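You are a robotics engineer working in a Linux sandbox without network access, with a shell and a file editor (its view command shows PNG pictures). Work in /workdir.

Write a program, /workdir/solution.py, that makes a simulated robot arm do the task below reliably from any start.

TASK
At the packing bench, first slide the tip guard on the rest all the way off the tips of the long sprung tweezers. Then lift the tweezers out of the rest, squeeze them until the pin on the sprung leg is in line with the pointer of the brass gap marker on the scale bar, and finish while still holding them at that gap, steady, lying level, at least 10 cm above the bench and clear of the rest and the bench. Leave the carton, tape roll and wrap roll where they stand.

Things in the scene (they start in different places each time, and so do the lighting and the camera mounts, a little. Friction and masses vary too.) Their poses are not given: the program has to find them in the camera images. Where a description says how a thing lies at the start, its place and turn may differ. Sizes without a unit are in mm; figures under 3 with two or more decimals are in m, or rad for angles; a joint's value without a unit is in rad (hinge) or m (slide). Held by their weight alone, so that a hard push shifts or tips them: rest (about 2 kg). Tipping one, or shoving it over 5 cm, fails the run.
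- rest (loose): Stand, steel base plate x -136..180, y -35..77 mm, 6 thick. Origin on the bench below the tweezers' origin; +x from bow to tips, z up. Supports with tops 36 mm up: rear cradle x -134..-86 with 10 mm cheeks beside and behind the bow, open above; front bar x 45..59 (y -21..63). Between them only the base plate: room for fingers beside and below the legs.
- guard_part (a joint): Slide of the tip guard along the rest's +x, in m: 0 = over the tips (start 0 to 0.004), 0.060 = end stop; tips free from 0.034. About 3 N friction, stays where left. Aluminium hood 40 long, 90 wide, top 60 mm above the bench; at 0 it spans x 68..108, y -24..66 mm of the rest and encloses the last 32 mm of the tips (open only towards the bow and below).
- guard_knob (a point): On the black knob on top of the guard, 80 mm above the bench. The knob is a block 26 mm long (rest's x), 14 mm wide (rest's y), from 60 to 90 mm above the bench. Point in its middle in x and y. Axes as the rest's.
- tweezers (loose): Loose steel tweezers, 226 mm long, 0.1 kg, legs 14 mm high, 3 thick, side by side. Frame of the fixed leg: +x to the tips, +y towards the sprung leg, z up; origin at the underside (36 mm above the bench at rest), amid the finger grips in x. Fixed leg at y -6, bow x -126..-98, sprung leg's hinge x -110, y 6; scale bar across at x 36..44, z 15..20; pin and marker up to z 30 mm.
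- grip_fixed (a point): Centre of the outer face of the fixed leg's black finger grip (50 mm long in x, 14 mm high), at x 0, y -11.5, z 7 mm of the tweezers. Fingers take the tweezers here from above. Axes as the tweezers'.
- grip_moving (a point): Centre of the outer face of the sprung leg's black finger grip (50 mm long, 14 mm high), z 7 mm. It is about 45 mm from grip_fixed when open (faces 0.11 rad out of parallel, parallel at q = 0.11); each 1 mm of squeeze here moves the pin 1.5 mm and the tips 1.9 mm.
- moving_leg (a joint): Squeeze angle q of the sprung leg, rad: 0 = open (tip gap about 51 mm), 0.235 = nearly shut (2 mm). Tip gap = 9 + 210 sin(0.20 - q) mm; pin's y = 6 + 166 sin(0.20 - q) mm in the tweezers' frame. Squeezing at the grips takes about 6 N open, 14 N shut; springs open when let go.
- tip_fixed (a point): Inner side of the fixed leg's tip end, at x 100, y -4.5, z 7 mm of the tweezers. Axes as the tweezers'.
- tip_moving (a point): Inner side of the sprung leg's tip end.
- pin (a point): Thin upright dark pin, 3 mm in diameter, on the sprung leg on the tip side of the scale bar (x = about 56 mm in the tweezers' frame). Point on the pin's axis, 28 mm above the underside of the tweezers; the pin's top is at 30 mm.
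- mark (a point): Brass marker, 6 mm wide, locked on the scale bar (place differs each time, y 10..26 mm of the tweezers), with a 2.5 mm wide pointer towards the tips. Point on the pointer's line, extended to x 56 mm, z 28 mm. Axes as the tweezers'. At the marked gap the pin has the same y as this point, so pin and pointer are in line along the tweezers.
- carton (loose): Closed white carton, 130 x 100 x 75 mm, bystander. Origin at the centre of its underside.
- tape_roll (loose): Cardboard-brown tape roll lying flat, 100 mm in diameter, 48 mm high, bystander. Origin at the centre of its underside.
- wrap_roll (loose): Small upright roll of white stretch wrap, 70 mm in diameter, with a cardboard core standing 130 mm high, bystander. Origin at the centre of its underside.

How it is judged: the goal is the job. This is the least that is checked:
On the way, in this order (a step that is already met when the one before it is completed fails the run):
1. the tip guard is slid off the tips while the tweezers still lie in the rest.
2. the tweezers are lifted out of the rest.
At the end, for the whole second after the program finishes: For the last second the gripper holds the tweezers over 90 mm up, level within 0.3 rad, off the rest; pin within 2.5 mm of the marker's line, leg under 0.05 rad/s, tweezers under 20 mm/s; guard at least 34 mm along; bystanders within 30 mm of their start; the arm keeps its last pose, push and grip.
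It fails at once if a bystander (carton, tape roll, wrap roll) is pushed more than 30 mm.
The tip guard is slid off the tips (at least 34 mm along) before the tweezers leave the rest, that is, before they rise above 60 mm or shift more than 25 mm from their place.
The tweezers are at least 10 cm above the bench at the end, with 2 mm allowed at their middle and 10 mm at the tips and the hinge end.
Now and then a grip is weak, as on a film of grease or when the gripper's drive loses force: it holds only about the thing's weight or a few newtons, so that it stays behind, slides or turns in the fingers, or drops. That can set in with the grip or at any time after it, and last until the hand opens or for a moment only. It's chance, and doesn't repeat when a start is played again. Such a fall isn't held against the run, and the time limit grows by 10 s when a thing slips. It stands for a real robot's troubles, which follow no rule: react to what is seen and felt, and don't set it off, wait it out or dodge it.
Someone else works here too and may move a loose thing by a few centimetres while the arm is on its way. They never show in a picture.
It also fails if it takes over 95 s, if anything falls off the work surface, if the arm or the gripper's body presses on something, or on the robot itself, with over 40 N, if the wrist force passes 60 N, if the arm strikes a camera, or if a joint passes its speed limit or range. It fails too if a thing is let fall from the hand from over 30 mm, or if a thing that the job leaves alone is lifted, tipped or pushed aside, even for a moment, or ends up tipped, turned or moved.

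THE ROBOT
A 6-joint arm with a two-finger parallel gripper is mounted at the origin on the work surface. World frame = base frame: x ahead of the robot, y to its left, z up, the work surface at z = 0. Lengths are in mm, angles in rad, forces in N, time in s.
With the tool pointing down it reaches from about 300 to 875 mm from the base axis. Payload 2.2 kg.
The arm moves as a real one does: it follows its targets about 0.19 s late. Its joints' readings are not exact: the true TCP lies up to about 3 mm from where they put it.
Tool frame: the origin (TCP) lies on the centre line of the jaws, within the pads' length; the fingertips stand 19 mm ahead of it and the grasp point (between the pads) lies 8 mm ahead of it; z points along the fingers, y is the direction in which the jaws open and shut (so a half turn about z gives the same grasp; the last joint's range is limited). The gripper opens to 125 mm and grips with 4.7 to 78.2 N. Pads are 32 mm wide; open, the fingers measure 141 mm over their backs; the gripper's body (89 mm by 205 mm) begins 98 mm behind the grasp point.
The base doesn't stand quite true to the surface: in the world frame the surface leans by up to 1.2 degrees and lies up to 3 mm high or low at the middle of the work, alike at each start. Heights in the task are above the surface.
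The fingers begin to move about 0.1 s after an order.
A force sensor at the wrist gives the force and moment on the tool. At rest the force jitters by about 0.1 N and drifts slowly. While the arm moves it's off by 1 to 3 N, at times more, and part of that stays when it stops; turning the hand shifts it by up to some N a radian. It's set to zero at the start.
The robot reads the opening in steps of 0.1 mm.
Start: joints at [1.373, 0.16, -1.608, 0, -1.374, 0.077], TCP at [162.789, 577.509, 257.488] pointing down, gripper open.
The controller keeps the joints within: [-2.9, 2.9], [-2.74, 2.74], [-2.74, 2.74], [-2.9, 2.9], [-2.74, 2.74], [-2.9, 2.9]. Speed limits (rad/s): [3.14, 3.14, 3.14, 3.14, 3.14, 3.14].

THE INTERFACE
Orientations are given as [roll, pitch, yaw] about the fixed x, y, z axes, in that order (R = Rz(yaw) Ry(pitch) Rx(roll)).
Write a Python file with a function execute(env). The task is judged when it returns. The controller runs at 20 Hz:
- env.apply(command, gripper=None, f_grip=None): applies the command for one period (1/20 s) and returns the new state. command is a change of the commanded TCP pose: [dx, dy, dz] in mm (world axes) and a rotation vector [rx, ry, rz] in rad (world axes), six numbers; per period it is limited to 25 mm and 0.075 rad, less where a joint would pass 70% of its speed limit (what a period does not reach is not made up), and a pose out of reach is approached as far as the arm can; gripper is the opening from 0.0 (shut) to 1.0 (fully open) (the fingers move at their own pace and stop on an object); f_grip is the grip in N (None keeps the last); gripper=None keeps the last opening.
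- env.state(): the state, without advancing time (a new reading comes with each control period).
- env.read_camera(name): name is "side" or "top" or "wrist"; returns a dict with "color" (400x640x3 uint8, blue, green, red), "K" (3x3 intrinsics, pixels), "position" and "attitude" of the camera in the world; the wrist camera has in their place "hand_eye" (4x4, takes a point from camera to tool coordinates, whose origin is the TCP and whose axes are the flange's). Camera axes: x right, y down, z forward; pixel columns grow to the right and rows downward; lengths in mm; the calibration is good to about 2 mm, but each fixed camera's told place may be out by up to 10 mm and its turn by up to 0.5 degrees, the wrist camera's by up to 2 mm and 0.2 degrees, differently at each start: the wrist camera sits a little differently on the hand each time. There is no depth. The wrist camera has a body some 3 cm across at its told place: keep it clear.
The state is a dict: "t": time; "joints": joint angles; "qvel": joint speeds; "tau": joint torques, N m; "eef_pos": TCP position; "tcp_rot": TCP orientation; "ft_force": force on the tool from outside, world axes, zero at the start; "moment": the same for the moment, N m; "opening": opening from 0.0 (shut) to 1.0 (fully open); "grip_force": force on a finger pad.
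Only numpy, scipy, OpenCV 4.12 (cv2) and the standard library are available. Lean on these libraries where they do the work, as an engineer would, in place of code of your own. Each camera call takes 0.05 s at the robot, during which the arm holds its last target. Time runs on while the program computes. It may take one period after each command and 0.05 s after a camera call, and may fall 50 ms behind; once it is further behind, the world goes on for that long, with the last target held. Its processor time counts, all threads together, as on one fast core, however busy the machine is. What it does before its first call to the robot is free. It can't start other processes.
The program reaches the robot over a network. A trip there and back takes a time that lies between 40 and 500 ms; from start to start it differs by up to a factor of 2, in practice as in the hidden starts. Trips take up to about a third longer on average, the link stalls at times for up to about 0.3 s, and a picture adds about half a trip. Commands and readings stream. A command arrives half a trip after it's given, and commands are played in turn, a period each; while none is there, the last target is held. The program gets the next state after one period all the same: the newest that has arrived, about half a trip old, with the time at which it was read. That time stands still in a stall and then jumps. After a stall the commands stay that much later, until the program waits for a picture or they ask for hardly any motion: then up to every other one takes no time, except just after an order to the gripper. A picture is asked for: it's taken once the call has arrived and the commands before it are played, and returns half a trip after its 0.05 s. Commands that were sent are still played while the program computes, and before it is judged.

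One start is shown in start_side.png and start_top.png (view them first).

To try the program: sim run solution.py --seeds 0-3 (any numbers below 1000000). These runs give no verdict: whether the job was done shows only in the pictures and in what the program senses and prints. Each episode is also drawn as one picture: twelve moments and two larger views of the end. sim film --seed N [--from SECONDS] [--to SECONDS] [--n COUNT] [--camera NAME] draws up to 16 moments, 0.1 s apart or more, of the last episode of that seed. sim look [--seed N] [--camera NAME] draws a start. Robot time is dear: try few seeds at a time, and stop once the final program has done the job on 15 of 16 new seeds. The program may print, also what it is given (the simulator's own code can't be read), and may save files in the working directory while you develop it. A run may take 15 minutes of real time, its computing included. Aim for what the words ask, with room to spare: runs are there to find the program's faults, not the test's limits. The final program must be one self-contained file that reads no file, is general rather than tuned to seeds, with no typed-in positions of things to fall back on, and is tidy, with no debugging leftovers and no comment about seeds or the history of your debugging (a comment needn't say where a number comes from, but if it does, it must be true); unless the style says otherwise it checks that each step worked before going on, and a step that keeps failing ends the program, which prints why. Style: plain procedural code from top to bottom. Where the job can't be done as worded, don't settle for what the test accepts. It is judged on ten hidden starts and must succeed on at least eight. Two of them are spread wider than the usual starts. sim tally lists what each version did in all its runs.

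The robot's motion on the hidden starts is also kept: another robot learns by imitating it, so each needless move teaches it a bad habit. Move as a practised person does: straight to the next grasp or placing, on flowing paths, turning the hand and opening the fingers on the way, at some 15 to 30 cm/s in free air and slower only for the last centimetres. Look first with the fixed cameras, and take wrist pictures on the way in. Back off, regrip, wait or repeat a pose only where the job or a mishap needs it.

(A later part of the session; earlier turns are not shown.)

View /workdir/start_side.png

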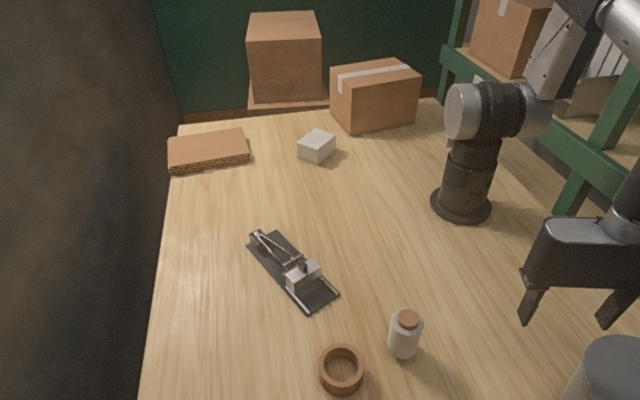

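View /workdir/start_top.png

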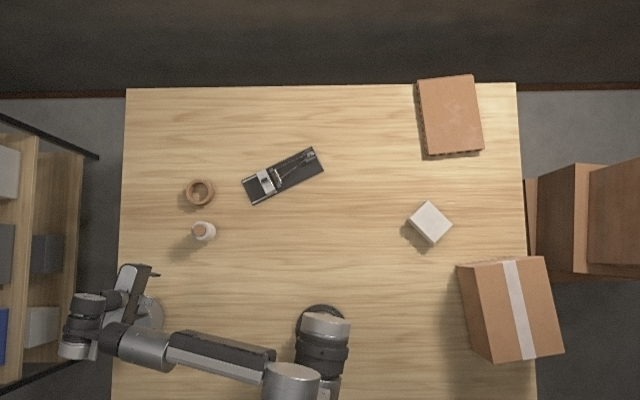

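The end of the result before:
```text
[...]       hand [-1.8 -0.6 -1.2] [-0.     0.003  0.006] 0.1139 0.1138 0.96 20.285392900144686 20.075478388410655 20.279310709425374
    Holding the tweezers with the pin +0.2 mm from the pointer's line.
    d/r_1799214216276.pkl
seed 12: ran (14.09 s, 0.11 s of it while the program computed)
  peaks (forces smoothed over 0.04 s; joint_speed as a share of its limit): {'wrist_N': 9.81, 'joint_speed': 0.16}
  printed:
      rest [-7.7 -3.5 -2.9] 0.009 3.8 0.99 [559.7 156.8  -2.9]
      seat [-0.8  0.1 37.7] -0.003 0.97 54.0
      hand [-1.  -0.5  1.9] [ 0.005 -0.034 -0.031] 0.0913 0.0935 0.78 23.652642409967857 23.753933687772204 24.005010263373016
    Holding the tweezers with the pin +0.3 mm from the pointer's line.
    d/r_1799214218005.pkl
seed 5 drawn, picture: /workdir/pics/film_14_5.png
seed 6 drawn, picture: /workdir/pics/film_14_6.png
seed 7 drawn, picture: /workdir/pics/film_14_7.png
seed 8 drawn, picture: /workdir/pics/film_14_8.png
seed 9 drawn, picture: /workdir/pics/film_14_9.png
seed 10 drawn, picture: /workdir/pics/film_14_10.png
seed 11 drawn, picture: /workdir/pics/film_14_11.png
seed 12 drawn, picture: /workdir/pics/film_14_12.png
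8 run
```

```bash
cd /workdir; cat > fin.py <<'E'
from t4 import *
import sys
n=int(sys.argv[1]);out=[]
for f in sorted(glob.glob('d/r_*'))[-n:]:
    log,pics=pickle.load(open(f,'rb'))
    i,_,c,s0,s1=pics[-1];view=make_view(c,s1);gap=gap_of(s1)
    expected = view["tool"] @ np.linalg.inv(grip_on(np.eye(4), gap, 6))
    W, q, quality = see_tweezers(view, [expected], q_for_gap(gap), 14, 0.1, (5, 5, 3, 0.01, 0.15, 0.05, 0.01))
    y=pin_y(q);S=1/12
    A=np.array([[0,-S,y+20],[-S,0,68],[0,0,30],[0,0,1]])
    im=cv2.warpPerspective(c['color'],view['K']@(view['from_world']@W)[:3]@A,(480,480),flags=cv2.INTER_CUBIC|cv2.WARP_INVERSE_MAP)
    im=(255*(im/255)**.6).astype(np.uint8)
    for x in (210,240,270): cv2.line(im,(x,0),(x,90),(0,255,0),1);cv2.line(im,(x,430),(x,480),(0,255,0),1)
    cv2.putText(im,f[-8:-4]+' %.1f'%gap,(5,20),0,.7,(0,255,255),2);out.append(im);print(f[-8:-4],round(gap,1),round(q,4),round(gap+112*q,2),round(quality,2))
while len(out)%4: out.append(out[0]*0)
cv2.imwrite('m.png',np.vstack([np.hstack(out[i:i+4]) for i in range(0,len(out),4)]))
E
python3 fin.py 8; python3 sh2.py d/r_1799214216276.pkl 3 20 >/tmp/o; cat /tmp/o | cut -c1-140; python3 fin.py 8 >/dev/null
```

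View /workdir/m.png

```text
0401 37.9 0.0742 46.18 0.88
0455 32.0 0.1285 46.39 0.86
1135 28.3 0.1619 46.41 0.91
3395 32.7 0.1238 46.58 0.88
6276 33.9 0.1139 46.68 0.96
6465 31.7 0.1305 46.32 0.95
7715 38.0 0.0843 47.4 0.7
8005 36.1 0.0913 46.37 0.78
3.05 [425.46 105.97 135.  ] [410.64 134.34 182.65] [ 1.64 -1.41  1.39] [-0.08 -0.04 -0.01] 68.0 68.0 0.0
3.16 [425.46 105.97 135.  ] [419.2  117.61 164.81] [ 1.07 -1.09  0.47] [-0.13 -0.07 -0.01] 68.0 68.0 0.0
  PIC
3.83 [425.5  106.06 134.96] [425.63 106.27 135.47] [ 0.78 -0.12 -0.12] [ 0. -0. -0.] 68.0 68.0 0.0
3.92 [426.26 107.52 134.28] [425.58 106.11 135.27] [ 0.44 -0.23  0.27] [-0.03 -0.   -0.01] 68.0 68.0 0.0
4.03 [428.8  112.44 131.72] [425.54 105.99 135.15] [ 0.57 -0.02  0.23] [-0.01  0.   -0.02] 68.0 68.0 0.0
4.12 [433.19 120.94 125.93] [425.53 105.93 135.09] [ 0.41 -0.36  0.29] [-0.02  0.01  0.  ] 68.0 68.0 0.0
4.22 [437.93 130.13 116.19] [425.52 105.9  135.05] [ 0.39 -0.26  0.42] [-0.02  0.    0.  ] 68.0 68.0 0.0
4.33 [441.15 136.38 103.85] [425.59 105.93 134.81] [ 0.45 -0.37  0.13] [-0.01 -0.   -0.  ] 68.0 68.0 0.0
4.43 [442.39 138.78  93.01] [425.61 106.64 133.  ] [ 0.45 -0.37 -0.02] [-0.09  0.03 -0.01] 68.0 68.0 0.0
4.53 [442.62 139.21  86.93] [427.83 110.78 130.64] [-0.25 -0.53  0.45] [-0.09  0.04 -0.01] 68.0 68.0 0.0
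4.62 [442.63 139.24  85.16] [432.76 118.78 126.09] [-1.15  0.02  0.95] [-0.03 -0.01 -0.01] 68.0 68.0 0.0
4.72 [442.63 139.24  85.05] [437.08 127.47 117.39] [-0.73  0.4  -0.4 ] [ 0.02 -0.01 -0.  ] 68.0 68.0 0.0
4.83 [442.63 139.24  85.05] [439.69 133.8  106.  ] [ 0.35  0.5  -0.3 ] [ 0.04 -0.03 -0.  ] 59.1 68.0 0.0
4.92 [442.63 139.24  85.05] [440.88 137.06  96.04] [ 0.28  0.02 -1.21] [-0.01  0.04 -0.  ] 41.4 68.0 0.0
5.03 [442.63 139.24  85.05] [443.2 139.   90.7] [ 0.7  -0.63  0.  ] [ 0.02 -0.04  0.  ] 23.7 68.0 0.0
5.12 [442.63 139.24  85.05] [442.96 139.17  87.37] [-0.15  0.3   0.27] [-0.02  0.    0.01] 6.0 68.0 0.0
5.22 [442.63 139.24  85.05] [443.12 139.31  86.3 ] [ 0.54 -0.07 -0.08] [-0.02 -0.   -0.01] 6.0 68.0 0.0
5.32 [442.63 139.24  85.05] [443.22 139.39  85.99] [ 0.25 -0.15  0.17] [-0.02  0.   -0.  ] 6.0 58.1 0.0
5.42 [442.63 139.24  85.05] [443.05 139.38  85.67] [ 0.47 -0.29  0.41] [-0.02  0.02 -0.  ] 6.0 39.9 0.0
5.50 [442.63 139.24  85.05] [442.92 139.34  85.47] [ 0.44 -0.19  0.07] [-0.01  0.   -0.  ] 6.0 27.1 0.0
5.62 [442.63 139.24  85.05] [441.78 139.34  85.27] [-2.96  0.1   6.05] [ 0.12  1.03 -0.09] 6.0 13.9 20.0
5.72 [441.79 139.33  85.28] [441.79 139.34  85.27] [-2.91 -0.19  5.11] [ 0.06  1.06 -0.12] 6.0 13.9 20.0
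5.83 [441.8  139.74  85.28] [441.79 139.34  85.26] [-3.06 -0.12  5.81] [ 0.09  1.13 -0.12] 6.0 13.9 20.0
5.92 [441.87 142.22  85.28] [441.8  139.34  85.27] [-2.92 -0.05  6.1 ] [ 0.07  1.12 -0.11] 6.0 13.9 20.0
6.03 [442.05 148.15  85.28] [441.8  139.34  85.27] [-3.14 -0.19  6.07] [ 0.08  1.13 -0.12] 6.0 13.9 20.0
6.12 [442.31 157.    85.28] [441.8  139.34  85.27] [-3.1  -0.18  6.02] [ 0.07  1.12 -0.11] 6.0 13.9 20.0
6.22 [442.6  166.98  85.28] [441.77 139.35  85.25] [-2.48 -0.87  7.63] [-0.1   0.97 -0.12] 6.0 13.9 20.0
6.33 [442.88 176.62  85.28] [441.77 139.4   85.26] [-1.57 -3.02  7.22] [-0.52  0.79 -0.11] 6.0 13.9 20.0
6.43 [443.1  184.2   85.28] [441.78 141.06  85.25] [ 0.01 -3.54  6.62] [-0.68  0.33 -0.1 ] 6.0 13.9 20.0
6.53 [443.22 188.33  85.28] [441.94 145.3   85.24] [ 0.01 -3.52  6.29] [-0.7  0.2 -0.1] 6.0 13.9 20.0
6.62 [443.26 189.53  85.28] [442.23 152.82  85.22] [ 0.36 -2.37  6.02] [-0.69  0.19 -0.09] 6.0 13.9 20.0
6.72 [443.26 189.6   85.28] [442.59 161.95  85.19] [ 1.84 -2.8   6.31] [-0.68  0.17 -0.11] 6.0 13.9 20.0
6.81 [443.26 189.6   85.28] [442.89 169.78  85.15] [ 1.93 -1.78  5.69] [-0.66  0.12 -0.14] 68.0 13.9 20.0
6.92 [443.26 189.6   85.28] [443.24 178.66  85.13] [ 2.35 -3.64  7.31] [-0.62  0.08 -0.14] 68.0 13.9 20.0
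7.03 [443.26 189.59  86.14] [443.46 184.46  85.1 ] [ 1.2  -2.7   6.63] [-0.61  0.04 -0.19] 68.0 13.9 20.0
7.12 [443.3  189.09  91.33] [443.56 186.86  85.1 ] [ 1.65 -2.96  6.12] [-0.63  0.01 -0.17] 68.0 13.9 20.0
7.22 [443.67 184.43 102.76] [443.59 187.88  85.09] [ 1.38 -3.2   6.15] [-0.65  0.01 -0.16] 68.0 13.9 20.0
7.33 [444.78 170.23 114.43] [442.26 188.57  83.81] [-0.66 -1.04 -0.67] [-0.1   0.1  -0.01] 68.0 31.0 0.0
7.42 [446.34 150.4  120.92] [443.06 189.13  84.38] [ 0.33 -0.17  0.42] [ 0.03 -0.   -0.01] 68.0 52.8 0.0
7.53 [447.98 129.52 123.63] [442.81 189.09  84.87] [ 0.42 -0.31 -0.93] [-0.01 -0.01 -0.01] 68.0 66.4 0.0
7.63 [449.64 108.47 124.18] [441.93 188.66  89.91] [-0.48  0.88 -0.56] [ 0.04  0.02 -0.01] 68.0 67.9 0.0
7.72 [451.22  88.28 123.43] [442.77 185.84  98.33] [0.08 1.78 0.01] [ 0.09  0.02 -0.01] 68.0 68.0 0.0
7.83 [452.47  72.45 122.2 ] [445.28 174.39 110.89] [0.73 0.61 0.9 ] [ 0.05  0.05 -0.  ] 68.0 68.0 0.0
7.92 [453.14  63.84 121.34] [448.95 157.76 120.14] [-1.    0.04  0.4 ] [ 0.02 -0.05  0.  ] 68.0 68.0 0.0
8.02 [453.34  61.34 121.06] [450.21 139.44 124.01] [-0.35  0.33  0.19] [-0.02  0.03 -0.  ] 68.0 68.0 0.0
8.12 [453.35  61.18 121.05] [451.71 118.64 125.74] [ 0.45 -0.46  0.3 ] [-0.02  0.01 -0.01] 68.0 68.0 0.0
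8.22 [453.35  61.18 121.05] [453.26  96.76 125.74] [ 0.86 -0.7   1.14] [-0.06 -0.01 -0.  ] 68.0 68.0 0.0
8.32 [453.35  61.18 121.05] [453.89  79.88 124.86] [ 1.07 -1.9  -0.37] [-0.12  0.   -0.  ] 68.0 68.0 0.0
  PIC
9.06 [453.31  60.88 120.49] [453.4   61.51 121.26] [ 0.28 -0.26  0.14] [-0.01  0.01 -0.01] 68.0 68.0 0.0
9.15 [453.1   59.14 117.11] [453.34  61.38 121.15] [ 0.41 -0.45  0.13] [-0.01 -0.01 -0.  ] 68.0 68.0 0.0
9.26 [452.63  55.45 108.82] [453.32  61.28 121.09] [ 0.45 -0.17  0.17] [-0.01  0.01  0.02] 68.0 68.0 0.0
9.36 [452.09  51.11  95.95] [453.32  61.24 121.08] [ 0.35 -0.18  0.04] [-0.02  0.01 -0.01] 68.0 68.0 0.0
9.45 [451.67  47.75  81.01] [453.38  61.21 121.  ] [ 0.46 -0.    0.3 ] [-0.02  0.01 -0.01] 68.0 68.0 0.0
9.56 [451.44  45.84  66.33] [453.58  60.91 120.41] [ 0.28 -0.24  0.17] [-0.    0.01  0.01] 68.0 68.0 0.0
9.67 [451.35  45.13  54.73] [453.81  59.35 117.23] [1.05 0.01 0.4 ] [ 0.01 -0.01 -0.  ] 68.0 68.0 0.0
9.75 [451.33  44.99  48.38] [453.58  56.83 111.38] [-0.14  0.91  0.66] [ 0.01 -0.   -0.  ] 68.0 68.0 0.0
9.85 [451.33  44.98  46.54] [452.77  52.9  100.22] [ 0.13 -0.98  1.71] [-0.01  0.02 -0.01] 68.0 68.0 0.0
9.96 [451.33  44.98  46.43] [451.8   49.01  85.13] [ 0.37 -0.    1.24] [-0.05  0.02  0.01] 68.0 68.0 0.0
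10.06 [451.33  44.98  46.43] [451.07  46.56  70.89] [ 1.27 -1.05  1.36] [-0.03  0.01 -0.  ] 64.0 68.0 0.0
10.16 [451.33  44.98  46.43] [450.49  45.31  58.91] [0.68 0.33 0.  ] [-0.03 -0.   -0.  ] 56.0 68.0 0.0
10.26 [451.33  44.98  46.43] [450.5   44.95  51.43] [ 1.12 -0.   -0.47] [-0.03  0.02 -0.03] 48.0 68.0 0.0
10.36 [451.33  44.98  46.43] [451.1   45.02  48.32] [ 0.55 -0.24 -0.32] [-0.01  0.   -0.01] 40.0 68.0 0.0
10.45 [451.33  44.98  46.43] [451.7   45.14  47.55] [ 0.5   0.28 -0.15] [-0.01 -0.    0.  ] 40.0 68.0 0.0
10.57 [451.33  44.98  46.43] [451.89  45.19  47.21] [ 0.68  0.08 -0.09] [-0.02 -0.    0.01] 40.0 62.0 0.0
10.66 [451.33  44.98  46.43] [451.57  45.16  46.92] [0.28 0.06 0.08] [ 0.01  0.04 -0.  ] 40.0 54.7 0.1
10.76 [451.33  44.98  46.43] [451.51  45.13  46.72] [-0.15 -0.08  0.25] [-0.03 -0.09  0.  ] 40.0 46.7 1.7
10.86 [451.33  44.98  46.43] [451.74  45.16  46.73] [ 0.64 -0.27  0.32] [ 0.01 -0.01 -0.  ] 40.0 41.1 7.6
10.94 [451.33  44.98  46.43] [451.77  45.16  46.72] [ 0.6  -0.14  0.91] [ 0.03 -0.02 -0.01] 40.0 40.4 7.9
11.06 [451.77  45.16  46.83] [451.78  45.15  46.71] [0.51 0.14 1.41] [ 0.12 -0.   -0.01] 40.0 40.2 7.8
11.16 [451.77  45.16  48.6 ] [451.81  45.11  46.71] [0.56 0.44 1.98] [ 0.14  0.02 -0.01] 40.0 40.2 7.7
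11.27 [451.77  45.16  54.71] [451.81  45.1   46.7 ] [0.49 0.57 2.09] [0.17 0.03 0.  ] 40.0 40.2 7.8
11.36 [451.76  45.16  65.9 ] [451.81  45.1   46.7 ] [0.54 0.7  2.99] [ 0.21 -0.   -0.01] 40.0 40.2 7.8
11.46 [451.75  45.15  80.15] [451.81  45.1   46.68] [0.49 0.73 3.88] [0.21 0.01 0.01] 40.0 40.2 7.7
11.56 [451.71  45.14  95.01] [451.82  45.1   46.68] [0.42 0.65 4.15] [ 0.19  0.03 -0.  ] 40.0 40.2 7.7
11.66 [451.65  45.12 109.26] [450.49  44.71  46.83] [ 1.16 -0.45 -1.79] [-0.   -0.07  0.  ] 40.0 40.2 7.7
11.76 [451.56  45.08 120.45] [447.67  44.25  50.73] [ 1.08  0.01 -2.1 ] [0.02 0.1  0.  ] 40.0 40.2 7.7
11.86 [451.45  45.03 126.56] [449.94  44.7   61.72] [ 0.01  0.77 -1.18] [ 0.03 -0.03 -0.  ] 40.0 40.2 7.7
11.95 [451.36  45.   128.33] [451.35  44.97  74.47] [ 0.07  0.47 -0.96] [ 0.   -0.02  0.01] 40.0 40.2 7.7
12.06 [451.33  44.98 128.43] [452.    45.11  90.3 ] [-0.14 -0.04 -0.47] [0.01 0.01 0.  ] 39.1 40.2 7.7
12.16 [451.33  44.98 128.43] [452.21  45.17 104.35] [-0.24  0.94  0.89] [0.   0.01 0.01] 36.9 40.2 7.7
12.25 [451.33  44.98 128.43] [452.43  45.22 115.22] [ 0.73 -0.22 -0.57] [ 0.01  0.01 -0.  ] 34.7 40.2 7.7
12.36 [451.33  44.98 128.43] [452.24  45.19 123.35] [-0.11 -0.15  0.47] [ 0.01 -0.    0.01] 33.7 40.2 7.7
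12.45 [451.33  44.98 128.43] [451.62  45.06 126.25] [ 0.14  0.   -0.3 ] [ 0.   -0.01 -0.  ] 33.7 40.2 7.7
12.57 [451.33  44.98 128.43] [450.91  44.93 127.22] [ 0.15 -0.29 -1.23] [0.01 0.01 0.  ] 33.7 38.7 8.1
12.63 [451.33  44.98 128.43] [450.82  44.91 127.45] [ 0.53 -0.14 -1.18] [ 0. -0. -0.] 33.7 37.2 8.6
12.76 [451.33  44.98 128.43] [450.95  44.94 127.83] [ 0.49 -0.18 -1.38] [0.01 0.02 0.  ] 33.7 34.5 9.4
12.87 [451.33  44.98 128.43] [451.09  44.96 128.08] [ 0.6  -0.2  -1.14] [-0.    0.   -0.01] 33.7 33.9 9.5
```

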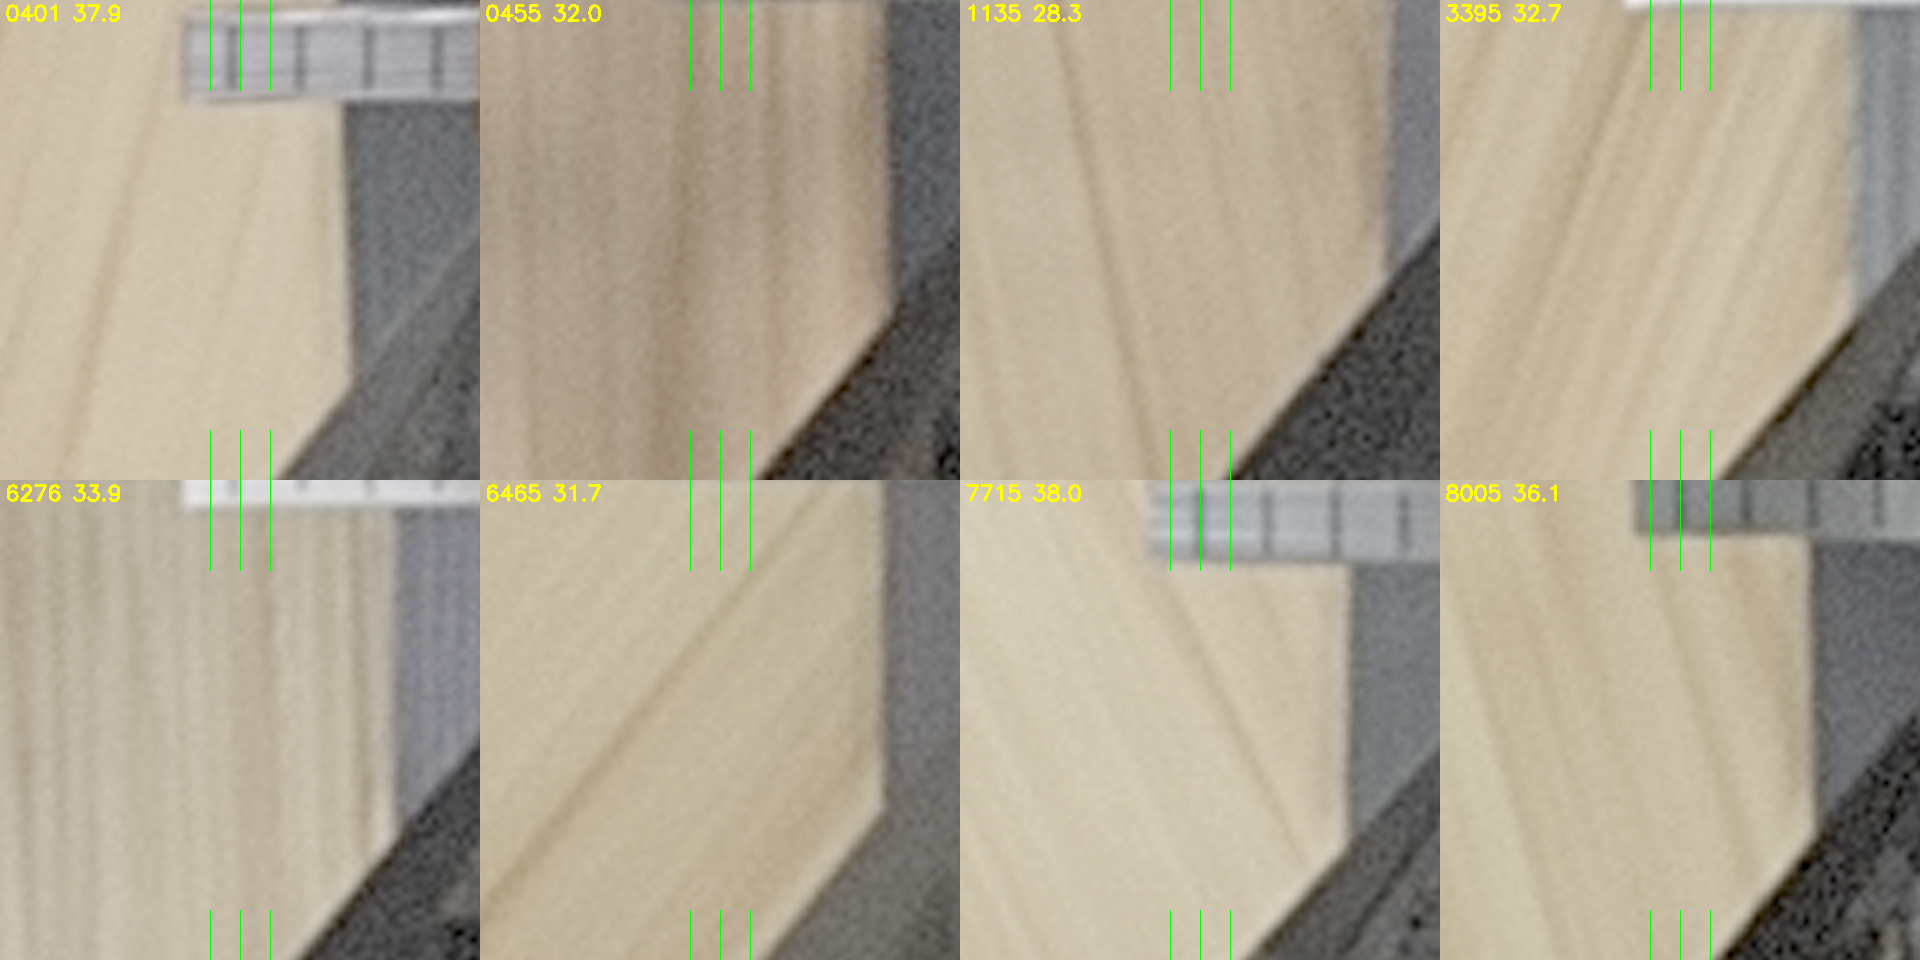

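```bash
cd /workdir; sed -i 's/\[\[0,-S,y+20\],\[-S,0,68\]/[[0,-S,68],[-S,0,y+20]/' fin.py; python3 fin.py 8 >/dev/null
```

View /workdir/m.png

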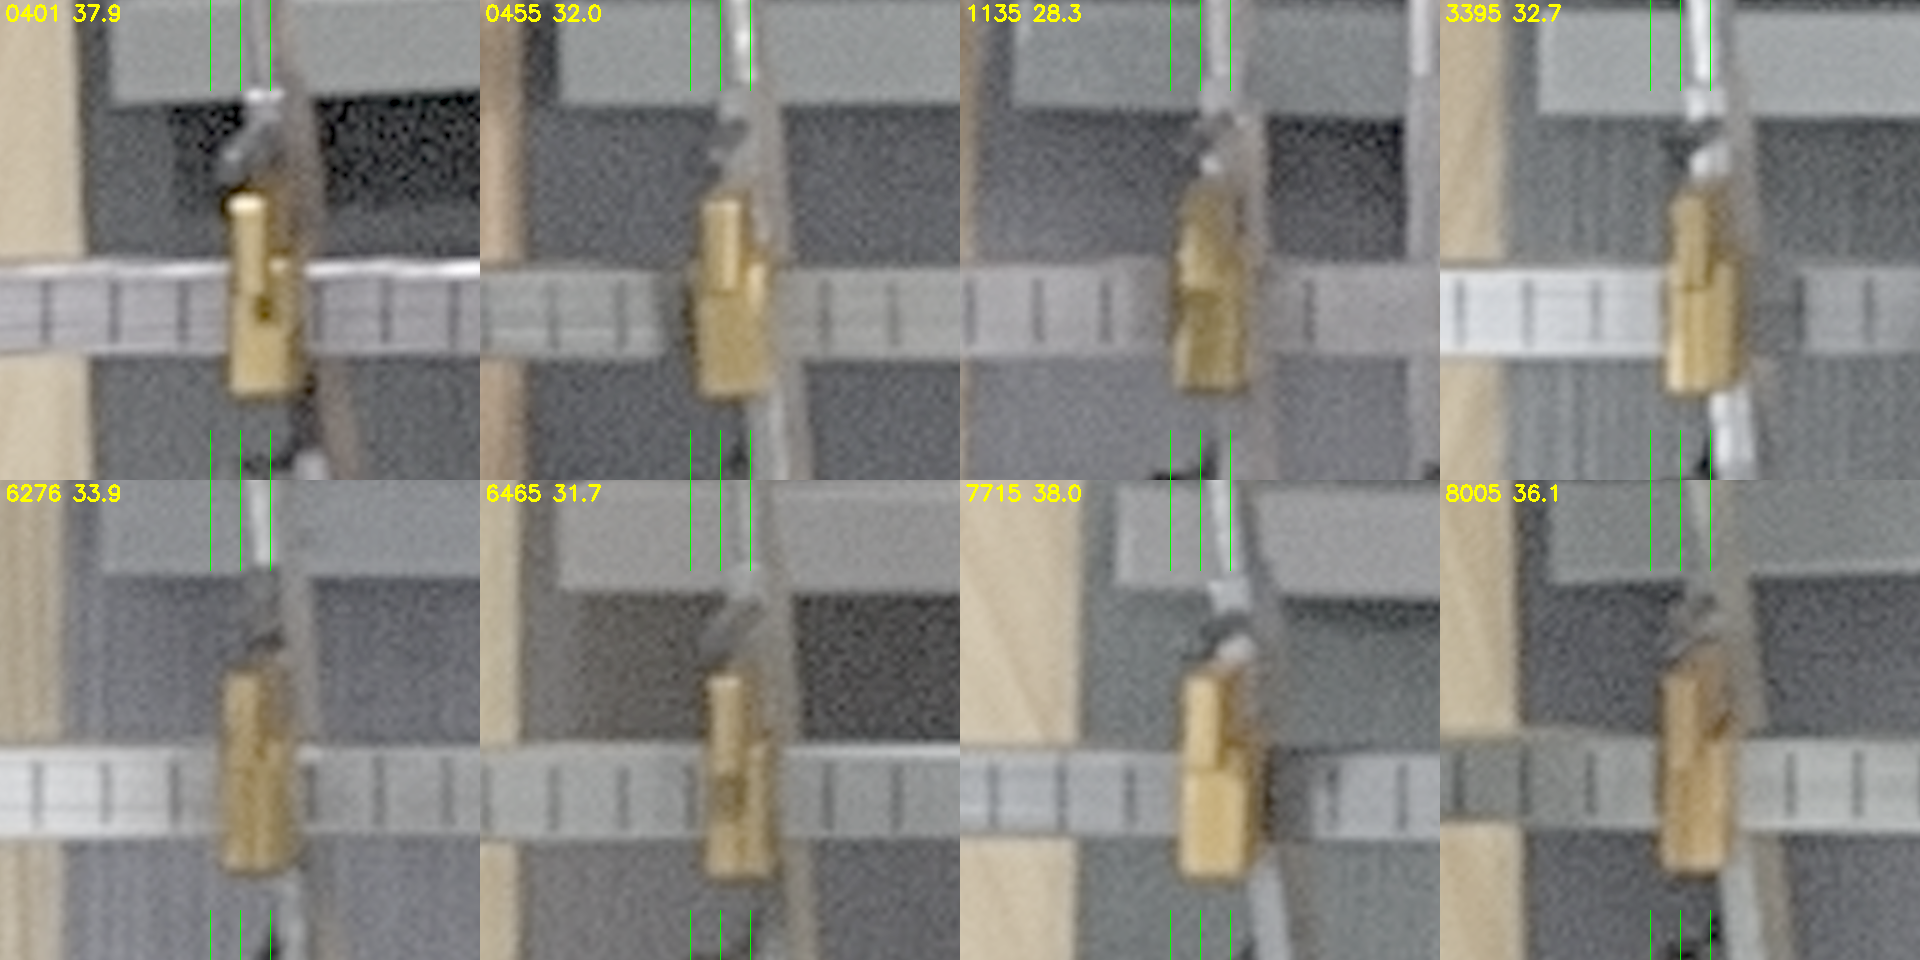

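```bash
cd /workdir; python3 - <<'E'
s=open('solution.py').read()
s=s.replace("(5, 5, 3, 0.01, 0.15, 0.05, 0.01)","(5, 5, 3, 0.01, 0.15, 0.05, 0.003)").replace("PIN_TOLERANCE = 0.8","PIN_TOLERANCE = 1.0")
open('solution.py','w').write(s)
E
cat > expB.py <<'E'

_squeeze=squeeze_to_mark
_n=[0]
def squeeze_to_mark(arm,mark,depth):
    _n[0]+=1
    if _n[0]<=2:
        g=gap_for_q(q_for_pin(mark))
        move_fingers(arm,g,30,25); pause(arm,.5,49); pause(arm,.3,g)
    return _squeeze(arm,mark,depth)
E
cat solution.py expB.py harness.py > dev.py; sim run dev.py --seeds 13-16
cat > mont.py <<'E'
import pickle,glob,cv2,numpy as np,sys
rows=[]
for f in sorted(glob.glob('d/r_*'))[-int(sys.argv[1]):]:
    log,pics=pickle.load(open(f,'rb'))
    ims=[p[2]['color'][:320,170:440].copy() for p in pics if p[1]=='wrist'][1:8]
    cv2.putText(ims[0],f[-8:-4],(5,20),0,.7,(0,0,255),2)
    while len(ims)<7: ims.append(ims[0]*0)
    rows.append(np.hstack(ims))
cv2.imwrite('m.png',np.vstack(rows))
E
python3 mont.py 4
```

View /workdir/m.png

```text
seed 13: ran (31.22 s, 0.96 s of it while the program computed)
  peaks (forces smoothed over 0.04 s; joint_speed as a share of its limit): {'wrist_N': 7.61, 'joint_speed': 0.27}
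  printed:
      rest [-11.4  19.6  -3.4] 0.013 4.0 0.92 [468.9  80.7  -3.4]
      seat [-1.6  0.8 37.6] -0.001 0.95 56.0
    Trying again: the fingers lost their hold on the tweezers
      again [ 2.8 -2.  -1.3] [ 0.018 -0.007 -0.043] 0.9828326180257511
    Trying again: the fingers lost their hold on the tweezers
      again [ 2.1  1.5 -0.8] [ 0.002 -0.009 -0.014] 0.9914163090128756
      hand [-1.6 -2.1  1.6] [-0.018 -0.043 -0.038] 0.0777 0.0812 0.82 25.676816550485224 26.19151569861819 26.24657603112381
    Holding the tweezers with the pin +0.1 mm from the pointer's line.
    d/r_1799214296056.pkl
seed 14: ran (31.48 s, 0.94 s of it while the program computed)
  peaks (forces smoothed over 0.04 s; joint_speed as a share of its limit): {'wrist_N': 7.72, 'joint_speed': 0.28}
  printed:
      rest [-6.4 -2.9 -3.3] 0.012 0.7 0.93 [483.   26.   -3.3]
      seat [-1.3  0.  37.1] -0.003 0.97 54.0
    Trying again: the fingers lost their hold on the tweezers
      again [ 1.1 -1.3 -1.3] [ 0.011 -0.001 -0.05 ] 0.9742489270386266
    Trying again: the fingers lost their hold on the tweezers
      again [ 0.8 -2.5 -1.3] [ 0.018 -0.002 -0.01 ] 0.9656652360515021
      hand [-2.2 -1.2  6.8] [0.002 0.044 0.018] 0.1236 0.121 0.71 19.10303260344619 19.10559595306903 18.672912008595645
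    Holding the tweezers with the pin -0.4 mm from the pointer's line.
    d/r_1799214296104.pkl
seed 15: ran (32.34 s, 0.99 s of it while the program computed)
  peaks (forces smoothed over 0.04 s; joint_speed as a share of its limit): {'wrist_N': 9.8, 'joint_speed': 0.18}
  printed:
      rest [-5.6 -5.1 -1.3] 0.005 3.1 0.97 [517.2  58.3  -1.3]
      seat [-1.8 -0.1 34.2] 0.001 0.96 52.0
    Trying again: the fingers lost their hold on the tweezers
      again [ 0.9 -0.8 -0.8] [ 0.024  0.009 -0.023] 0.9313304721030042
    Trying again: the fingers lost their hold on the tweezers
      again [ 2.5 -2.4 -0.5] [ 0.016  0.011 -0.006] 0.8927038626609443
      hand [-1.5  1.9  5. ] [0.021 0.049 0.037] 0.0943 0.0813 0.75 25.652267641806983 25.702292079388826 23.518631473166803
      hand [-1.4  1.8  5.4] [0.023 0.054 0.029] 0.0821 0.0681 0.76 25.702292079388826 26.061490714287874 25.532720590186877
    Holding the tweezers with the pin -0.5 mm from the pointer's line.
    d/r_1799214299050.pkl
seed 16: ran (32.27 s, 0.97 s of it while the program computed)
  peaks (forces smoothed over 0.04 s; joint_speed as a share of its limit): {'wrist_N': 8.36, 'joint_speed': 0.21}
  printed:
      rest [14.  -9.3 -2.6] 0.03 -0.1 1.0 [613.6 -66.2  -2.6]
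      seat [-0.7 -0.9 37.2] -0.005 0.98 53.0
    Trying again: the fingers lost their hold on the tweezers
      again [ 0.1 -1.8 -1.5] [-0.013 -0.008 -0.05 ] 0.9613733905579399
    Trying again: the fingers lost their hold on the tweezers
      again [-0.1 -1.5 -1.9] [ 0.006 -0.005 -0.044] 0.9656652360515021
      hand [-1.5  0.   3.2] [0.002 0.022 0.018] 0.1026 0.0974 0.84 23.00056157852089 22.904812094892268 22.141247029228666
    Holding the tweezers with the pin -0.8 mm from the pointer's line.
    d/r_1799214296697.pkl
seed 13 drawn, picture: /workdir/pics/film_18_13.png
seed 14 drawn, picture: /workdir/pics/film_18_14.png
seed 15 drawn, picture: /workdir/pics/film_18_15.png
seed 16 drawn, picture: /workdir/pics/film_18_16.png
4 run
```

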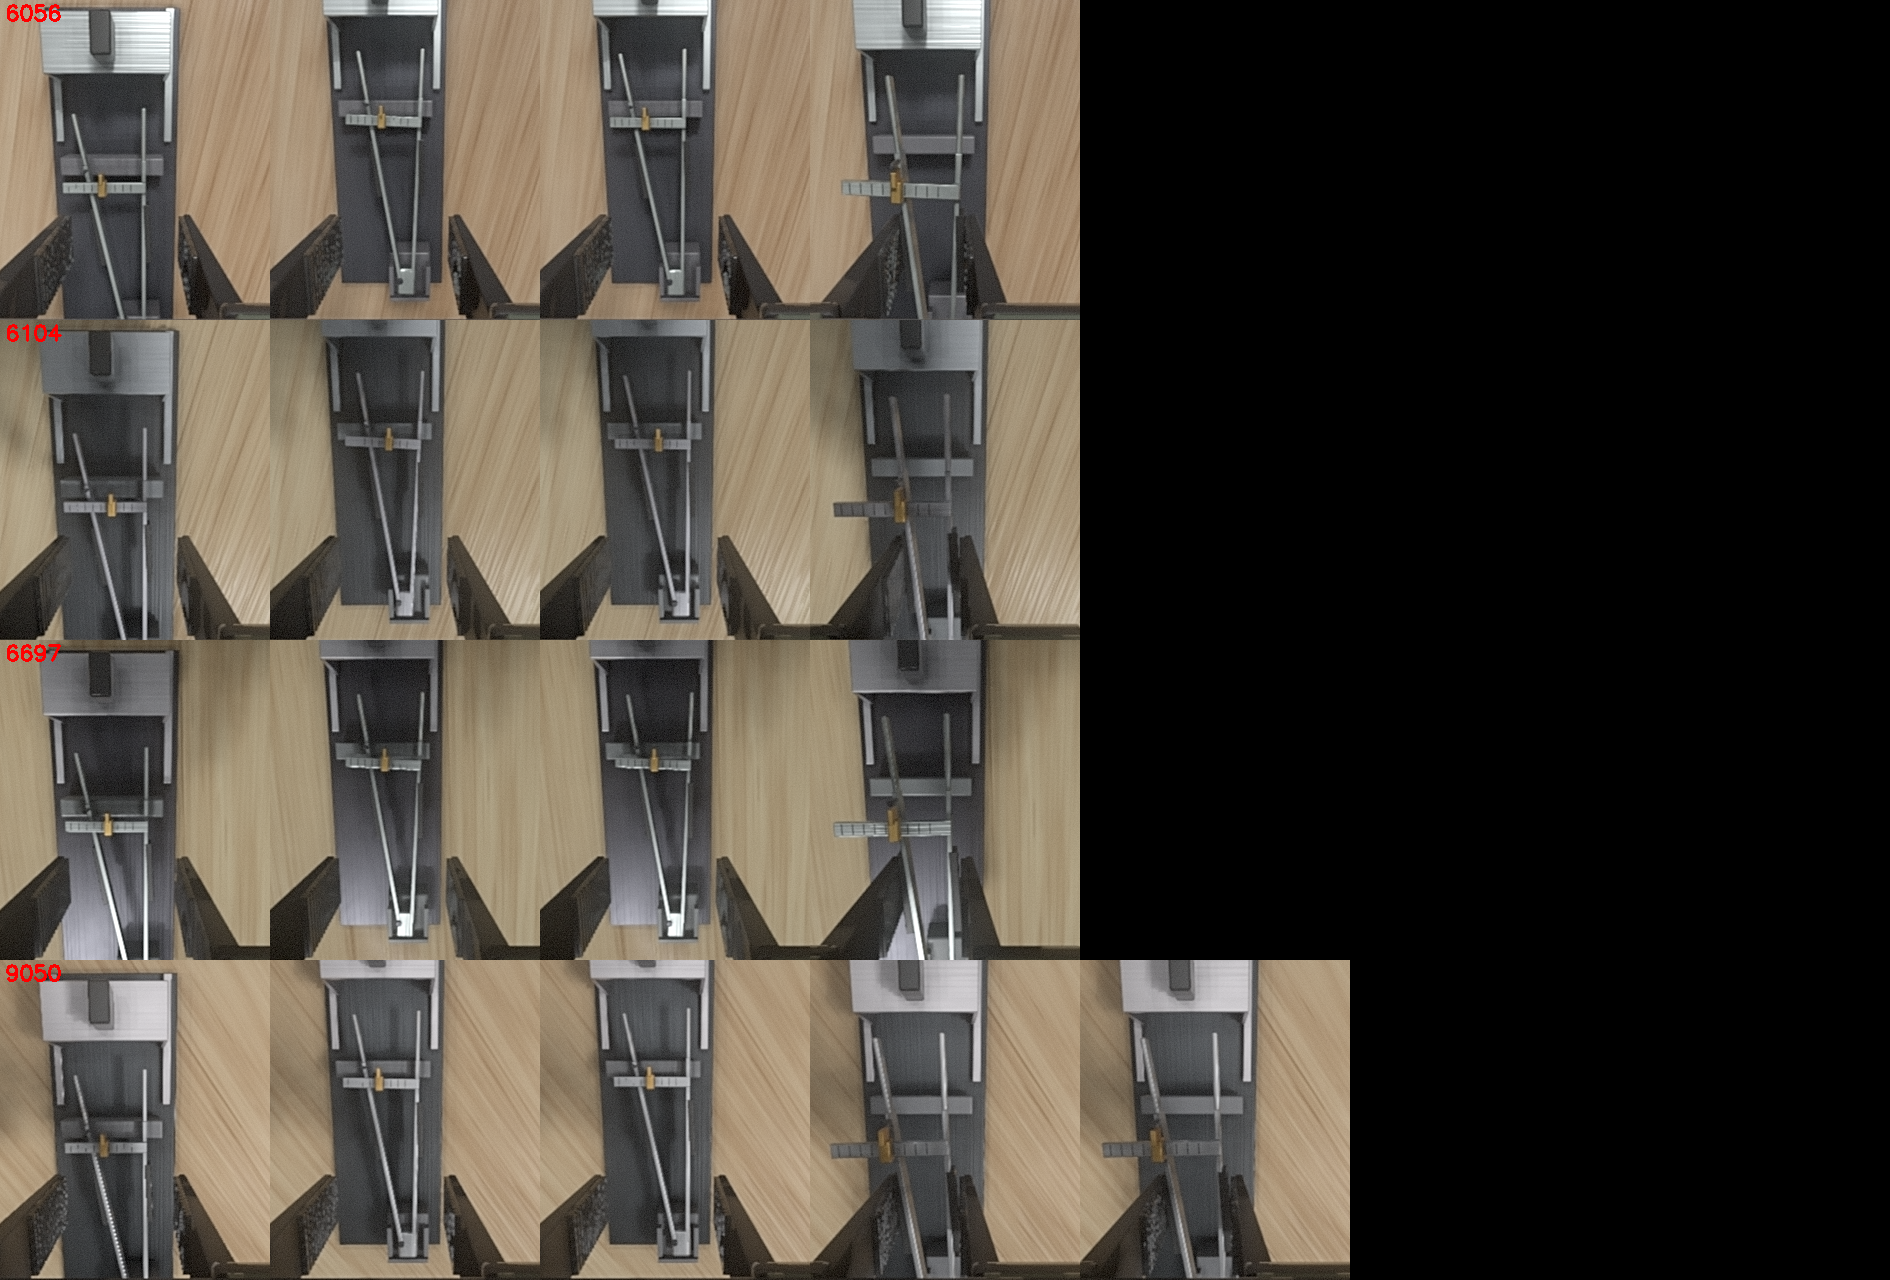

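```bash
cd /workdir; python3 - <<'E'
s=open('solution.py').read()
a=s.index("    profiles = np.zeros(rays.shape[:2])");b=s.index("    slopes, middles")
s=s[:a]+'''    light, warm = (np.mean([sample(view[name], rays + k * along) for k in range(-2, 3)], axis=0)
                   for name in ("light", "warm"))
    steel = np.where(warm[:, :1] > WOOD_WARMTH, -warm, light)
    profiles = np.choose(channels.astype(int)[:, None], (light, warm, steel))
'''+s[b:]
s=s.replace('''LIGHT, WARM, STEEL = range(3)
''','''# Edges show in brightness, in warmth (red minus blue) or, for steel, in whichever suits the background
LIGHT, WARM, STEEL = range(3)
WOOD_WARMTH = 32.0
''')
s=s.replace('''"tint": warm / (red + blue + 10),
            "steel": light - 2.2 * np.maximum(cv2.GaussianBlur(warm, (0, 0), 0.8) - 15, 0)}''','''"tint": warm / (red + blue + 10)}''')
s=s.replace('''    ridges = np.minimum(cv2.morphologyEx(view["steel"],''','''    steel = view["light"] - 2.2 * np.maximum(cv2.GaussianBlur(view["warm"], (0, 0), 0.8) - 15, 0)
    ridges = np.minimum(cv2.morphologyEx(steel,''')
open('solution.py','w').write(s)
E
cat > t5.py <<'E'
from t4 import *
import sys
pit=[float(a) for a in sys.argv[1:]]
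for f in sorted(glob.glob('d/r_*'))[3:]:
    log,pics=pickle.load(open(f,'rb'))
    for i,n,c,s0,s1 in pics:
        if n!='wrist' or s1['grip_force']<4: continue
        view=make_view(c,s1);gap=gap_of(s1)
        expected = view["tool"] @ np.linalg.inv(grip_on(np.eye(4), gap, 6))
        if not pit:
          W, q, quality = see_tweezers(view, [expected], q_for_gap(gap), 14, 0.1, (5, 5, 3, 0.01, 0.15, 0.05, 0.003))
          y=pin_y(q)
          print(f[-8:-4],round(gap,1),P(np.linalg.inv(expected)@W),'dq %.4f qual %.2f pin-mark %.2f'%(q-q_for_gap(gap),quality,y-(see_mark(view,W,y,y) or 0)))
        else:
          r=[]
          for p in pit:
            e=expected@pose((0,0,7),(0,p,0))@pose((0,0,-7))
            W, q, quality = see_tweezers(view, [e], q_for_gap(gap), 14, 0.1, (5, 5, 3, 0.01, 0.15, 0.05, 0.003))
            d,a=separation(e,W);r.append('%4.1f %.2f %.2f'%(d,tilt_of(np.linalg.inv(e)@W),quality))
          print(f[-8:-4],' | '.join(r))
E
python3 t5.py; python3 t5.py -0.6 -0.3 -0.2 0.2 0.3 0.6
```

```text
0401 37.9 [-1.616 -1.305 -0.208 -0.011 -0.031 -0.044] dq -0.0027 qual 0.93 pin-mark 0.48
0455 32.0 [-2.071 -0.228  1.102 -0.008  0.025 -0.003] dq 0.0004 qual 0.85 pin-mark 0.09
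1135 28.3 [-2.223 -0.377 -1.105  0.008  0.005  0.033] dq -0.0000 qual 0.89 pin-mark 0.04
3395 32.1 [-1.218  1.016 -0.073 -0.003 -0.004  0.033] dq 0.0063 qual 0.84 pin-mark -0.74
3395 32.7 [-1.657  0.659  0.394 -0.004  0.008  0.009] dq 0.0014 qual 0.88 pin-mark 0.76
6276 33.9 [-1.739 -0.482 -1.375 -0.004  0.002  0.005] dq 0.0021 qual 0.96 pin-mark 0.26
6465 31.7 [-1.549 -1.332 -0.011 -0.015 -0.002  0.006] dq -0.0003 qual 0.96 pin-mark 0.20
7715 37.3 [-1.575  1.148 -0.063 -0.007  0.017  0.016] dq 0.0061 qual 0.80 pin-mark -1.00
7715 38.0 [-1.541  0.955  0.297 -0.012  0.019  0.013] dq 0.0053 qual 0.74 pin-mark 0.15
8005 36.1 [-1.414 -0.751 -0.731 -0.026 -0.042 -0.034] dq -0.0037 qual 0.87 pin-mark 0.64
6056 37.5 [-1.63  -1.984  1.492 -0.016 -0.043 -0.038] dq -0.0023 qual 0.83 pin-mark 0.03
6104 33.1 [-1.791 -0.965  1.492 -0.026  0.005  0.009] dq 0.0010 qual 0.81 pin-mark -0.07
6697 35.7 [-1.397 -0.079  2.331 -0.018  0.013  0.016] dq 0.0063 qual 0.94 pin-mark -0.52
9050 37.5 [-1.332  1.89   2.472  0.004  0.024  0.03 ] dq 0.0107 qual 0.83 pin-mark -2.00
9050 39.0 [-1.276  1.739  2.859  0.002  0.029  0.023] dq 0.0114 qual 0.82 pin-mark -0.15
0401 11.6 0.01 0.40 |  4.0 0.27 0.91 |  3.3 0.17 0.91 |  1.4 0.23 0.93 |  1.5 0.33 0.92 |  6.7 0.20 0.59
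0455 20.6 0.11 0.29 |  4.2 0.32 0.85 |  3.6 0.22 0.86 |  1.3 0.17 0.85 |  0.9 0.27 0.87 |  6.8 0.31 0.75
1135  7.4 0.08 0.48 |  4.5 0.31 0.88 |  3.8 0.21 0.88 |  1.7 0.20 0.91 |  9.6 0.03 0.80 |  8.4 0.29 0.65
3395 19.6 0.10 0.41 |  3.4 0.30 0.84 |  2.8 0.20 0.84 | 10.4 0.07 0.76 | 10.2 0.03 0.77 |  6.1 0.09 0.65
3395 17.4 0.04 0.43 |  3.8 0.31 0.87 |  3.1 0.21 0.88 |  0.8 0.19 0.88 |  7.7 0.09 0.78 |  8.5 0.31 0.75
6276 11.9 0.02 0.31 |  1.7 0.14 0.85 |  3.5 0.20 0.96 |  1.6 0.20 0.96 | 12.8 0.05 0.84 |  9.5 0.35 0.76
6465 21.2 0.15 0.29 |  3.9 0.30 0.95 |  3.2 0.20 0.95 |  1.3 0.20 0.95 |  1.4 0.30 0.95 | 13.2 0.49 0.74
7715  5.0 0.32 0.41 |  3.8 0.32 0.78 |  3.2 0.22 0.78 |  1.2 0.18 0.79 |  9.1 0.21 0.68 |  6.0 0.08 0.64
7715  7.1 0.14 0.36 |  3.7 0.32 0.74 |  2.1 0.07 0.63 |  9.3 0.10 0.73 | 10.1 0.01 0.58 |  9.0 0.34 0.65
8005 15.6 0.05 0.41 |  3.8 0.26 0.87 |  3.1 0.16 0.87 |  1.1 0.24 0.86 | 15.0 0.06 0.72 |  6.2 0.29 0.70
6056 11.0 0.03 0.44 |  4.2 0.26 0.82 |  3.7 0.16 0.82 | 16.4 0.15 0.80 |  8.7 0.10 0.75 |  7.6 0.40 0.75
6104 16.4 0.10 0.34 |  4.2 0.31 0.81 |  3.6 0.21 0.81 |  1.6 0.20 0.81 |  9.5 0.09 0.63 |  6.4 0.35 0.68
6697 10.6 0.05 0.54 |  3.2 0.26 0.84 |  3.6 0.21 0.94 |  2.2 0.19 0.94 |  2.1 0.29 0.94 | 11.0 0.46 0.79
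9050 11.4 0.03 0.40 |  4.6 0.33 0.84 |  4.1 0.22 0.85 |  3.0 0.17 0.84 |  7.4 0.02 0.75 | 10.4 0.43 0.81
9050 11.5 0.02 0.34 |  4.6 0.33 0.84 |  4.2 0.23 0.82 |  3.3 0.17 0.84 |  8.4 0.10 0.72 |  8.7 0.40 0.72
```

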